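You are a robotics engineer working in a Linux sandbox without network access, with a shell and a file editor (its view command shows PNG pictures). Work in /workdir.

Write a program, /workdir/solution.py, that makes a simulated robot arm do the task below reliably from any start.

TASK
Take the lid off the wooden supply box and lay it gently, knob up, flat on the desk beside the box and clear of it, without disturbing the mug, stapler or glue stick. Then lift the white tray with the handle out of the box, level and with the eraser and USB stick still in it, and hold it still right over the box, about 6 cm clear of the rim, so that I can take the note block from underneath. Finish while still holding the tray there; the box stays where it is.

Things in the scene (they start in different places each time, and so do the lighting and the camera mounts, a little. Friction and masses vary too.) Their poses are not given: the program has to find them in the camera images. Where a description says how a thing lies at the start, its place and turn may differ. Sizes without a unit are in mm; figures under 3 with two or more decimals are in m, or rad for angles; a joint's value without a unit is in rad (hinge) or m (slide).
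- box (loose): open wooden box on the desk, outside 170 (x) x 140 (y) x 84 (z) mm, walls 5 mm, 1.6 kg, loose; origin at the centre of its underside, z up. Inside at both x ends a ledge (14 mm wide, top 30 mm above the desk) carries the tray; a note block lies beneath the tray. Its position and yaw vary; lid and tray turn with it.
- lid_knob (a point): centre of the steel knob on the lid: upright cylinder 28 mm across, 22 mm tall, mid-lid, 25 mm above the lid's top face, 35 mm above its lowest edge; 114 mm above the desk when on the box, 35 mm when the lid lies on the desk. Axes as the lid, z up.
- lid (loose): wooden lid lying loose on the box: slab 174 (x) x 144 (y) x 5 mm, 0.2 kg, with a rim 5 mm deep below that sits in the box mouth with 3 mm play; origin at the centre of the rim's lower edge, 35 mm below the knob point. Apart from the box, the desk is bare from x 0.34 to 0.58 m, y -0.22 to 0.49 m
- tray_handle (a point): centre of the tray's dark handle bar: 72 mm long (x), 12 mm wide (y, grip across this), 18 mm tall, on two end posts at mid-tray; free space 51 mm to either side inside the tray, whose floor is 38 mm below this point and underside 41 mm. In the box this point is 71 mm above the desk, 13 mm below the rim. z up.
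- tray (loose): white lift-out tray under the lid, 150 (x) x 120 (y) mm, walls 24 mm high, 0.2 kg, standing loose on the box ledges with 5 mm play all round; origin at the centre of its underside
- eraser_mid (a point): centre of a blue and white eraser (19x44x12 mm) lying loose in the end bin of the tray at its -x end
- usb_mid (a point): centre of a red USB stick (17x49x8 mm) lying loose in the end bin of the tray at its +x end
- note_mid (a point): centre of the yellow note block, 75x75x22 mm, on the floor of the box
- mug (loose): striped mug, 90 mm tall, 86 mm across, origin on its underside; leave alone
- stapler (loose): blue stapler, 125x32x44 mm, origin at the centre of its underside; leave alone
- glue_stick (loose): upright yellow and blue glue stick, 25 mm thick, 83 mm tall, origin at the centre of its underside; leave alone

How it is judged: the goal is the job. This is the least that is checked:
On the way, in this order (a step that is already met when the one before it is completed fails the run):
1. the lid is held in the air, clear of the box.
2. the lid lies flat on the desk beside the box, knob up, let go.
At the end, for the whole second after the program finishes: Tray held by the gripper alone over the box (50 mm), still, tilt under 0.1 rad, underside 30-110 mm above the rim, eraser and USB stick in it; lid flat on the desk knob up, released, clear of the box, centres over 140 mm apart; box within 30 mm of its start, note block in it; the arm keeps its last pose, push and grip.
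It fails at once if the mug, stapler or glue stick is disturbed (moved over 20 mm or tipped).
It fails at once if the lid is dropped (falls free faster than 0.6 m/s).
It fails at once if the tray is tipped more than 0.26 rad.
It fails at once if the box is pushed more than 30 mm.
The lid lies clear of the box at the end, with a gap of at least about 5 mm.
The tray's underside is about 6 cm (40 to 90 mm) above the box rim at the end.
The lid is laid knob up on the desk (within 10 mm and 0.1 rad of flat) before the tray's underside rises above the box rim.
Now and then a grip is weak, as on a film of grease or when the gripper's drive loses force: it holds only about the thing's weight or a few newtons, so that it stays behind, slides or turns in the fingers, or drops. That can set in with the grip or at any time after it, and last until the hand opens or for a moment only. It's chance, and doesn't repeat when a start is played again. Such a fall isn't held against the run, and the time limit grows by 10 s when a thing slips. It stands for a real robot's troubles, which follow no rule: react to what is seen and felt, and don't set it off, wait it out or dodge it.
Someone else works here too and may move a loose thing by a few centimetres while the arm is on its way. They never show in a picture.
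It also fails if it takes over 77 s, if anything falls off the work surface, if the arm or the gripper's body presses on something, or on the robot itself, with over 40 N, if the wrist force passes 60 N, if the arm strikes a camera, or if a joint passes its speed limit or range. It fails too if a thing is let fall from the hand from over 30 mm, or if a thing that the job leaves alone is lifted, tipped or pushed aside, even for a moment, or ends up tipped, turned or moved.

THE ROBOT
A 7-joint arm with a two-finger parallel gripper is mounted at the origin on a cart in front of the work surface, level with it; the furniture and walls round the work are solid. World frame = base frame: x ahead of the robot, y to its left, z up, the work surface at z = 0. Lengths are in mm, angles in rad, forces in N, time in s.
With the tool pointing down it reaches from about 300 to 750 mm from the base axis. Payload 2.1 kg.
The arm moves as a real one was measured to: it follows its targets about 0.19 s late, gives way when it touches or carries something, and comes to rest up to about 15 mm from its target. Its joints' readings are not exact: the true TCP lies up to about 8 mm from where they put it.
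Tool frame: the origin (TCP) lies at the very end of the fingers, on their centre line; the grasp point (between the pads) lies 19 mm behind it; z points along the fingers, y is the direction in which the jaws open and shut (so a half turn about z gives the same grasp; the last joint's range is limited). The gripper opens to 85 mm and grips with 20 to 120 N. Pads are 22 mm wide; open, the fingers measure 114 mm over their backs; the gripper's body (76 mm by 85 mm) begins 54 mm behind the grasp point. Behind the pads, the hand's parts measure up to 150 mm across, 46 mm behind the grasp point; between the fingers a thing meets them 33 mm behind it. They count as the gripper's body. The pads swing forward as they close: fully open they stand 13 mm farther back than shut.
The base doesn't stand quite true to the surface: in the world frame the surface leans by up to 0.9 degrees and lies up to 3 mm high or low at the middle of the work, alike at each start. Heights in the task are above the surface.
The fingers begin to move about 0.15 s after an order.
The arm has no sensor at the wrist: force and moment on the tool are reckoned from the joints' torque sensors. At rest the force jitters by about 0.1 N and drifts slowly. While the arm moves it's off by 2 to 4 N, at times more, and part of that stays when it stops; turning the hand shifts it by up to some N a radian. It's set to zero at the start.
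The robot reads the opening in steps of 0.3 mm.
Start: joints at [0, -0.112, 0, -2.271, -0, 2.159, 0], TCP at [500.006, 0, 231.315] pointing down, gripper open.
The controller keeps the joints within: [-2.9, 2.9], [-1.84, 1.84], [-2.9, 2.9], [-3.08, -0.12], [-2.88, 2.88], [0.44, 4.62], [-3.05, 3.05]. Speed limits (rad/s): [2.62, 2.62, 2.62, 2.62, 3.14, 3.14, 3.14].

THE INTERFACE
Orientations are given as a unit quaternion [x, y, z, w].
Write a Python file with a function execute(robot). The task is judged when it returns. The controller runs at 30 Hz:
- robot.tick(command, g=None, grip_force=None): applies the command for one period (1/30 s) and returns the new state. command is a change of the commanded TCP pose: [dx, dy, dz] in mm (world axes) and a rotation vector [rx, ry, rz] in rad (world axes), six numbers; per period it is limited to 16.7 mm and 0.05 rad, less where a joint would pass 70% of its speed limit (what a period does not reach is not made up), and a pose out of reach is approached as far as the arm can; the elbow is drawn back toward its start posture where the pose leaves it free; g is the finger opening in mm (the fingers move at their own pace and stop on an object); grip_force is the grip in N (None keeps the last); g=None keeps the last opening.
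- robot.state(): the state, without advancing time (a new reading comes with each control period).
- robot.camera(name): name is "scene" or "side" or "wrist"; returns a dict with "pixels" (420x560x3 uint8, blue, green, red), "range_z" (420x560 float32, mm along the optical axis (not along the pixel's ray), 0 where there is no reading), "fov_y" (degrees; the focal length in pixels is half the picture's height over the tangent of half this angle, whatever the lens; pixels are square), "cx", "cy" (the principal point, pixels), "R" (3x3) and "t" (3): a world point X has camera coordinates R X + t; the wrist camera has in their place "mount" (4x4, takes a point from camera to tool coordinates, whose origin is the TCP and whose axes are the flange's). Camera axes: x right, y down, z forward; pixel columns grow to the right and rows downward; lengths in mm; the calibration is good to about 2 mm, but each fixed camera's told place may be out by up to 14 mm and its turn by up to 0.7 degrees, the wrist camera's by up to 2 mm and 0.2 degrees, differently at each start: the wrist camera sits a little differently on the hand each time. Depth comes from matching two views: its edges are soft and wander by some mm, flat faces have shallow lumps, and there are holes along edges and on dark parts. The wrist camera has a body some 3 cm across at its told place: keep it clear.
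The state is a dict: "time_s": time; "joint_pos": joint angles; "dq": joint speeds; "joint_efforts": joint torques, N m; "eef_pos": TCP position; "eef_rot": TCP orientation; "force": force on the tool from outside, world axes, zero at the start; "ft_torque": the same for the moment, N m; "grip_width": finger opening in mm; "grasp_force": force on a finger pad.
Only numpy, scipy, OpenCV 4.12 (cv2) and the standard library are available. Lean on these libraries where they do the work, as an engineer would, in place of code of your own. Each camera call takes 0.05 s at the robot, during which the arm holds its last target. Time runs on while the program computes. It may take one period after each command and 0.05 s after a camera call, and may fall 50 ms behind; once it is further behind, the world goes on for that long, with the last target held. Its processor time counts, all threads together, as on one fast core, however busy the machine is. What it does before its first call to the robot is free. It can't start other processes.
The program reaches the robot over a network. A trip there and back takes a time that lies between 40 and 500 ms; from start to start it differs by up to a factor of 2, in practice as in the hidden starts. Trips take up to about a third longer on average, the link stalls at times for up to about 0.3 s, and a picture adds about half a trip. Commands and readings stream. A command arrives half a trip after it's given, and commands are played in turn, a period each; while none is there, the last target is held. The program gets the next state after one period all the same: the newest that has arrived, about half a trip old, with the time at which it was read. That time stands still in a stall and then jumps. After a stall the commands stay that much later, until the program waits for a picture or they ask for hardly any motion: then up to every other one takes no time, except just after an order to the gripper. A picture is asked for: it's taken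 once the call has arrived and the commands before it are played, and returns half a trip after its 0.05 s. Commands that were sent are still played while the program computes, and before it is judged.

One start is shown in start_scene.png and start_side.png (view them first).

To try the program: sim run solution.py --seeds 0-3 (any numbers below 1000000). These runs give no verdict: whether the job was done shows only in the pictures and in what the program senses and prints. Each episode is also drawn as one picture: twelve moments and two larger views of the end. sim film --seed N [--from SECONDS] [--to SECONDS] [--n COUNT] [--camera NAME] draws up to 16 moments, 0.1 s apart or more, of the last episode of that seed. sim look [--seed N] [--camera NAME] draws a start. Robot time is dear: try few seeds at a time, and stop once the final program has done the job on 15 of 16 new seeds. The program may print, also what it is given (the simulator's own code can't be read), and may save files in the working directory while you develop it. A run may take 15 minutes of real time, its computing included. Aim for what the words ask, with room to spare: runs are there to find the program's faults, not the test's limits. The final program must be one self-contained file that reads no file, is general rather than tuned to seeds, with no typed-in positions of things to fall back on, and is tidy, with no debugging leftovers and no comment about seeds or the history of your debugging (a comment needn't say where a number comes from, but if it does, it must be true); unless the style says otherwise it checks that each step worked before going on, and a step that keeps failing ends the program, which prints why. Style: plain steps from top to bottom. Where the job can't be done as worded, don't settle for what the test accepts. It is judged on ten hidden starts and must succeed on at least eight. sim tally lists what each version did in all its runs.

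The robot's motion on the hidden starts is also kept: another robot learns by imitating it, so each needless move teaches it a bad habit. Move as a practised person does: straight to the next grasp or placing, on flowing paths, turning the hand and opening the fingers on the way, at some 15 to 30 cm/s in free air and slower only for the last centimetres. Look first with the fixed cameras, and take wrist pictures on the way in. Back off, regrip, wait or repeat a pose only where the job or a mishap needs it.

View /workdir/start_scene.png

View /workdir/start_side.png

```bash
cd /workdir; ls -la; sim --help; sim run --help; sim film --help; sim look --help; nproc; python3 -c "import matplotlib; print('mpl')"
```

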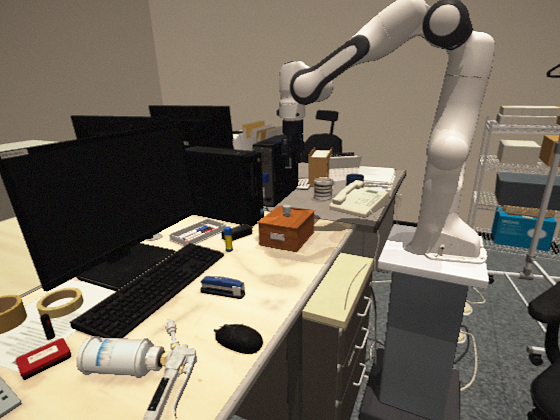

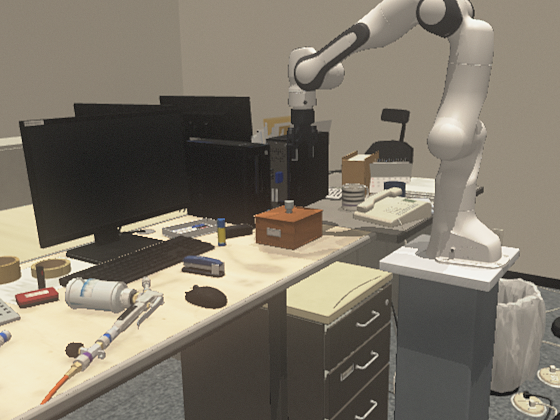

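```text
total 784
drwxr-xr-x  3 agent agent   4096 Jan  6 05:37 .
drwxr-xr-x 23 root  root    4096 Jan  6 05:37 ..
drwxr-xr-x  2 agent agent   4096 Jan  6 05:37 pics
-rw-r--r--  1 agent agent 425698 Jan  1  1970 start_scene.png
-rw-r--r--  1 agent agent 361256 Jan  1  1970 start_side.png
usage: sim [-h] {run,look,film,tally} ...

positional arguments:
  {run,look,film,tally}

options:
  -h, --help            show this help message and exit
usage: sim run [-h] [--seeds SEEDS] [--film] program

positional arguments:
  program

options:
  -h, --help     show this help message and exit
  --seeds SEEDS
  --film
usage: sim film [-h] [--seed SEED] [--from START] [--to STOP] [--n N]
                [--camera CAMERA]

options:
  -h, --help       show this help message and exit
  --seed SEED
  --from START
  --to STOP
  --n N
  --camera CAMERA
usage: sim look [-h] [--seed SEED] [--camera CAMERA]

options:
  -h, --help       show this help message and exit
  --seed SEED
  --camera CAMERA
4
Traceback (most recent call last):
  File "<string>", line 1, in <module>
    import matplotlib; print('mpl')
    ^^^^^^^^^^^^^^^^^
ModuleNotFoundError: No module named 'matplotlib'
```

```bash
cd /workdir; mkdir -p data; cat > probe.py <<'E'
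import numpy as np, pickle, time, os
def execute(robot):
    d={'s0':robot.state()}
    for n in ('scene','side','wrist'):
        d[n]=robot.camera(n); print(n, robot.state()['time_s'])
    print(d['s0'])
    for n in ('scene','side','wrist'):
        print({k:v for k,v in d[n].items() if k not in('pixels','range_z')})
    pickle.dump(d,open('data/p_%d.pkl'%int(time.time()*1000),'wb'))
E
time sim run probe.py --seeds 0-3; ls data pics
```

```text
seed 0: ran (1.94 s)
  peaks (forces smoothed over 0.04 s; joint_speed as a share of its limit): {'wrist_N': 0.05, 'joint_speed': 0.0}
  printed:
    scene 0.1667
    side 0.375
    wrist 0.5833
    {'time_s': 0.0, 'joint_pos': array([-1.22618757e-06, -1.07062619e-01,  2.46163491e-06, -2.27042231e+00,
           -8.38523523e-08,  2.15898800e+00,  2.35128502e-06]), 'dq': array([-0.00240273, -0.00076894, -0.00192372,  0.00032969,  0.00127727,
            0.00339306, -0.00010597]), 'joint_efforts': array([ -0.31407314, -27.3541883 ,  -0.41891454,  23.29397444,
             0.66272168,   2.5221179 ,   0.04503525]), 'eef_pos': array([4.99641664e+02, 5.67467777e-04, 2.29199316e+02]), 'eef_rot': array([ 9.99997611e-01, -5.41913068e-07, -2.18584284e-03,  1.70256596e-07]), 'force': array([0., 0., 0.]), 'ft_torque': array([-0.00421954, -0.00272935, -0.00634685]), 'grasp_force': 0.0, 'grip_width': 85.38600000000001}
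    {'fov_y': 62.89296916687415, 'cx': 279.89870427605086, 'cy': 211.72803690723794, 'R': array([[-0.90820644, -0.41815919, -0.01743431],
           [-0.13754717,  0.33756529, -0.9311984 ],
           [ 0.39527438, -0.84332234, -0.36409558]]), 't': array([ 479.06759252,  124.7898163 , 1139.3110038 ])}
    {'fov_y': 40.92246786985008, 'cx': 282.20392415534644, 'cy': 210.06112268718667, 'R': array([[-0.82376611, -0.56683688, -0.01026385],
           [-0.12302117,  0.19639706, -0.97277643],
           [ 0.55342135, -0.80007758, -0.23151818]]), 't': array([ 468.8903368 ,  120.85279675, 1602.57294046])}
    {'fov_y': 56.46300546923915, 'cx': 280.11902322814626, 'cy': 211.875217533412, 'mount': array([[ 1.22218240e-04,  9.62047881e-01,  2.72880671e-01,
            -6.88087650e+01],
           [-9.99999902e-01,  1.43482209e-06,  4.42823083e-04,
             1.24238624e+01],
           [ 4.25625474e-04, -2.72880698e-01,  9.62047786e-01,
            -1.42489791e+02],
           [ 0.00000000e+00,  0.00000000e+00,  0.00000000e+00,
             1.00000000e+00]])}
seed 1: ran (1.9 s)
  peaks (forces smoothed over 0.04 s; joint_speed as a share of its limit): {'wrist_N': 0.05, 'joint_speed': 0.0}
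  printed:
    scene 0.1417
    side 0.35
    wrist 0.55
    {'time_s': 0.0, 'joint_pos': array([ 3.94309498e-07, -1.07061134e-01,  2.01707762e-07, -2.27042392e+00,
            3.73918154e-07,  2.15899229e+00, -8.51745774e-07]), 'dq': array([-0.00205989,  0.00010176,  0.00254931,  0.00235792,  0.00157156,
            0.00161344,  0.00056572]), 'joint_efforts': array([ -0.31210852, -27.33956964,  -0.41188681,  23.31137633,
             0.6757438 ,   2.52773249,   0.04480636]), 'eef_pos': array([4.99642025e+02, 3.63949761e-04, 2.29198218e+02]), 'eef_rot': array([ 9.99997612e-01,  6.19202836e-07, -2.18524876e-03, -1.44816027e-07]), 'force': array([0., 0., 0.]), 'ft_torque': array([ 0.00626314, -0.01432977,  0.00423961]), 'grasp_force': 0.0, 'grip_width': 85.38600000000001}
    {'fov_y': 62.89296916687415, 'cx': 279.89870427605086, 'cy': 211.72803690723794, 'R': array([[-0.89124373, -0.45351853, -0.00235722],
           [-0.16427664,  0.3276684 , -0.93040131],
           [ 0.42272662, -0.8288271 , -0.36653491]]), 't': array([ 537.33019965,  127.26420203, 1131.472616  ])}
    {'fov_y': 40.92246786985008, 'cx': 282.20392415534644, 'cy': 210.06112268718667, 'R': array([[-0.8327952 , -0.55357829, -0.00179653],
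           [-0.1325805 ,  0.20260093, -0.97024496],
           [ 0.53747052, -0.80777716, -0.24211877]]), 't': array([ 457.36116954,  130.4104346 , 1611.04658621])}
    {'fov_y': 56.46300546923915, 'cx': 280.11902322814626, 'cy': 211.875217533412, 'mount': array([[ 1.22218240e-04,  9.62047881e-01,  2.72880671e-01,
            -6.88088695e+01],
           [-9.99999902e-01,  1.43482209e-06,  4.42823083e-04,
             1.24241034e+01],
           [ 4.25625474e-04, -2.72880698e-01,  9.62047786e-01,
            -1.42492800e+02],
           [ 0.00000000e+00,  0.00000000e+00,  0.00000000e+00,
             1.00000000e+00]])}
seed 2: ran (2.13 s)
  peaks (forces smoothed over 0.04 s; joint_speed as a share of its limit): {'wrist_N': 0.05, 'joint_speed': 0.0}
  printed:
    scene 0.1917
    side 0.475
    wrist 0.75
    {'time_s': 0.0, 'joint_pos': array([ 2.57549565e-06, -1.07061078e-01,  1.24394591e-06, -2.27042246e+00,
           -1.38914377e-06,  2.15899359e+00,  2.28218547e-07]), 'dq': array([ 0.00140328,  0.00103719,  0.00142298, -0.00137953,  0.00128214,
            0.00041717, -0.00015901]), 'joint_efforts': array([ -0.31433687, -27.35298791,  -0.43373556,  23.29381499,
             0.66672662,   2.52311005,   0.02922285]), 'eef_pos': array([4.99643009e+02, 1.63477519e-03, 2.29198963e+02]), 'eef_rot': array([ 9.99997615e-01,  2.17855362e-06, -2.18389550e-03,  6.47874558e-07]), 'force': array([0., 0., 0.]), 'ft_torque': array([ 0.00157735,  0.00822914, -0.0044819 ]), 'grasp_force': 0.0, 'grip_width': 85.38600000000001}
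    {'fov_y': 62.89296916687415, 'cx': 279.89870427605086, 'cy': 211.72803690723794, 'R': array([[-0.89570789, -0.44461561,  0.00493321],
           [-0.1697686 ,  0.33171386, -0.92797874],
           [ 0.41095742, -0.83203538, -0.37260049]]), 't': array([ 492.84153104,  127.14714039, 1139.61208849])}
    {'fov_y': 40.92246786985008, 'cx': 282.20392415534644, 'cy': 210.06112268718667, 'R': array([[-0.81966951, -0.57213053, -0.02843523],
           [-0.10958642,  0.20533594, -0.97253687],
           [ 0.56225681, -0.7940427 , -0.23100534]]), 't': array([ 511.42921565,  135.50555476, 1590.92775704])}
    {'fov_y': 56.46300546923915, 'cx': 280.11902322814626, 'cy': 211.875217533412, 'mount': array([[ 1.22218240e-04,  9.62047881e-01,  2.72880671e-01,
            -6.88050984e+01],
           [-9.99999902e-01,  1.43482209e-06,  4.42823083e-04,
             1.24233266e+01],
           [ 4.25625474e-04, -2.72880698e-01,  9.62047786e-01,
            -1.42496858e+02],
           [ 0.00000000e+00,  0.00000000e+00,  0.00000000e+00,
             1.00000000e+00]])}
seed 3: ran (2.02 s)
  peaks (forces smoothed over 0.04 s; joint_speed as a share of its limit): {'wrist_N': 0.05, 'joint_speed': 0.0}
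  printed:
    scene 0.175
    side 0.425
    wrist 0.6583
    {'time_s': 0.0, 'joint_pos': array([ 1.00380694e-06, -1.07061370e-01, -3.74596914e-07, -2.27042264e+00,
            2.55493527e-06,  2.15899143e+00,  7.39207378e-07]), 'dq': array([ 0.00017947,  0.0014999 , -0.00044472, -0.00083366,  0.00014627,
           -0.0015927 , -0.00046475]), 'joint_efforts': array([ -0.29949511, -27.34674524,  -0.42610332,  23.28046445,
             0.66634656,   2.53159509,   0.04785734]), 'eef_pos': array([4.99642356e+02, 7.90862473e-04, 2.29198838e+02]), 'eef_rot': array([ 9.99997613e-01, -7.65018970e-07, -2.18491876e-03, -1.07974646e-06]), 'force': array([0., 0., 0.]), 'ft_torque': array([-0.00416839, -0.00579482, -0.00886128]), 'grasp_force': 0.0, 'grip_width': 85.38600000000001}
    {'fov_y': 62.89296916687415, 'cx': 279.89870427605086, 'cy': 211.72803690723794, 'R': array([[-0.89053617, -0.45420674,  0.0253292 ],
           [-0.18285878,  0.30642584, -0.93416587],
           [ 0.41654292, -0.83654016, -0.35593898]]), 't': array([ 509.49147625,  161.5286573 , 1143.58943925])}
    {'fov_y': 40.92246786985008, 'cx': 282.20392415534644, 'cy': 210.06112268718667, 'R': array([[-0.81167324, -0.58315589,  0.03340311],
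           [-0.15965687,  0.16648533, -0.97303254],
           [ 0.56186853, -0.7951175 , -0.22823653]]), 't': array([ 480.05439831,  166.2049565 , 1605.93042036])}
    {'fov_y': 56.46300546923915, 'cx': 280.11902322814626, 'cy': 211.875217533412, 'mount': array([[ 1.22218240e-04,  9.62047881e-01,  2.72880671e-01,
            -6.88075161e+01],
           [-9.99999902e-01,  1.43482209e-06,  4.42823083e-04,
             1.24236430e+01],
           [ 4.25625474e-04, -2.72880698e-01,  9.62047786e-01,
            -1.42491605e+02],
           [ 0.00000000e+00,  0.00000000e+00,  0.00000000e+00,
             1.00000000e+00]])}
4 run
data:
p_1799214454498.pkl
p_1799214454569.pkl
p_1799214454690.pkl
p_1799214454697.pkl

pics:

real	0m6.509s
user	0m0.027s
sys	0m0.000s
```

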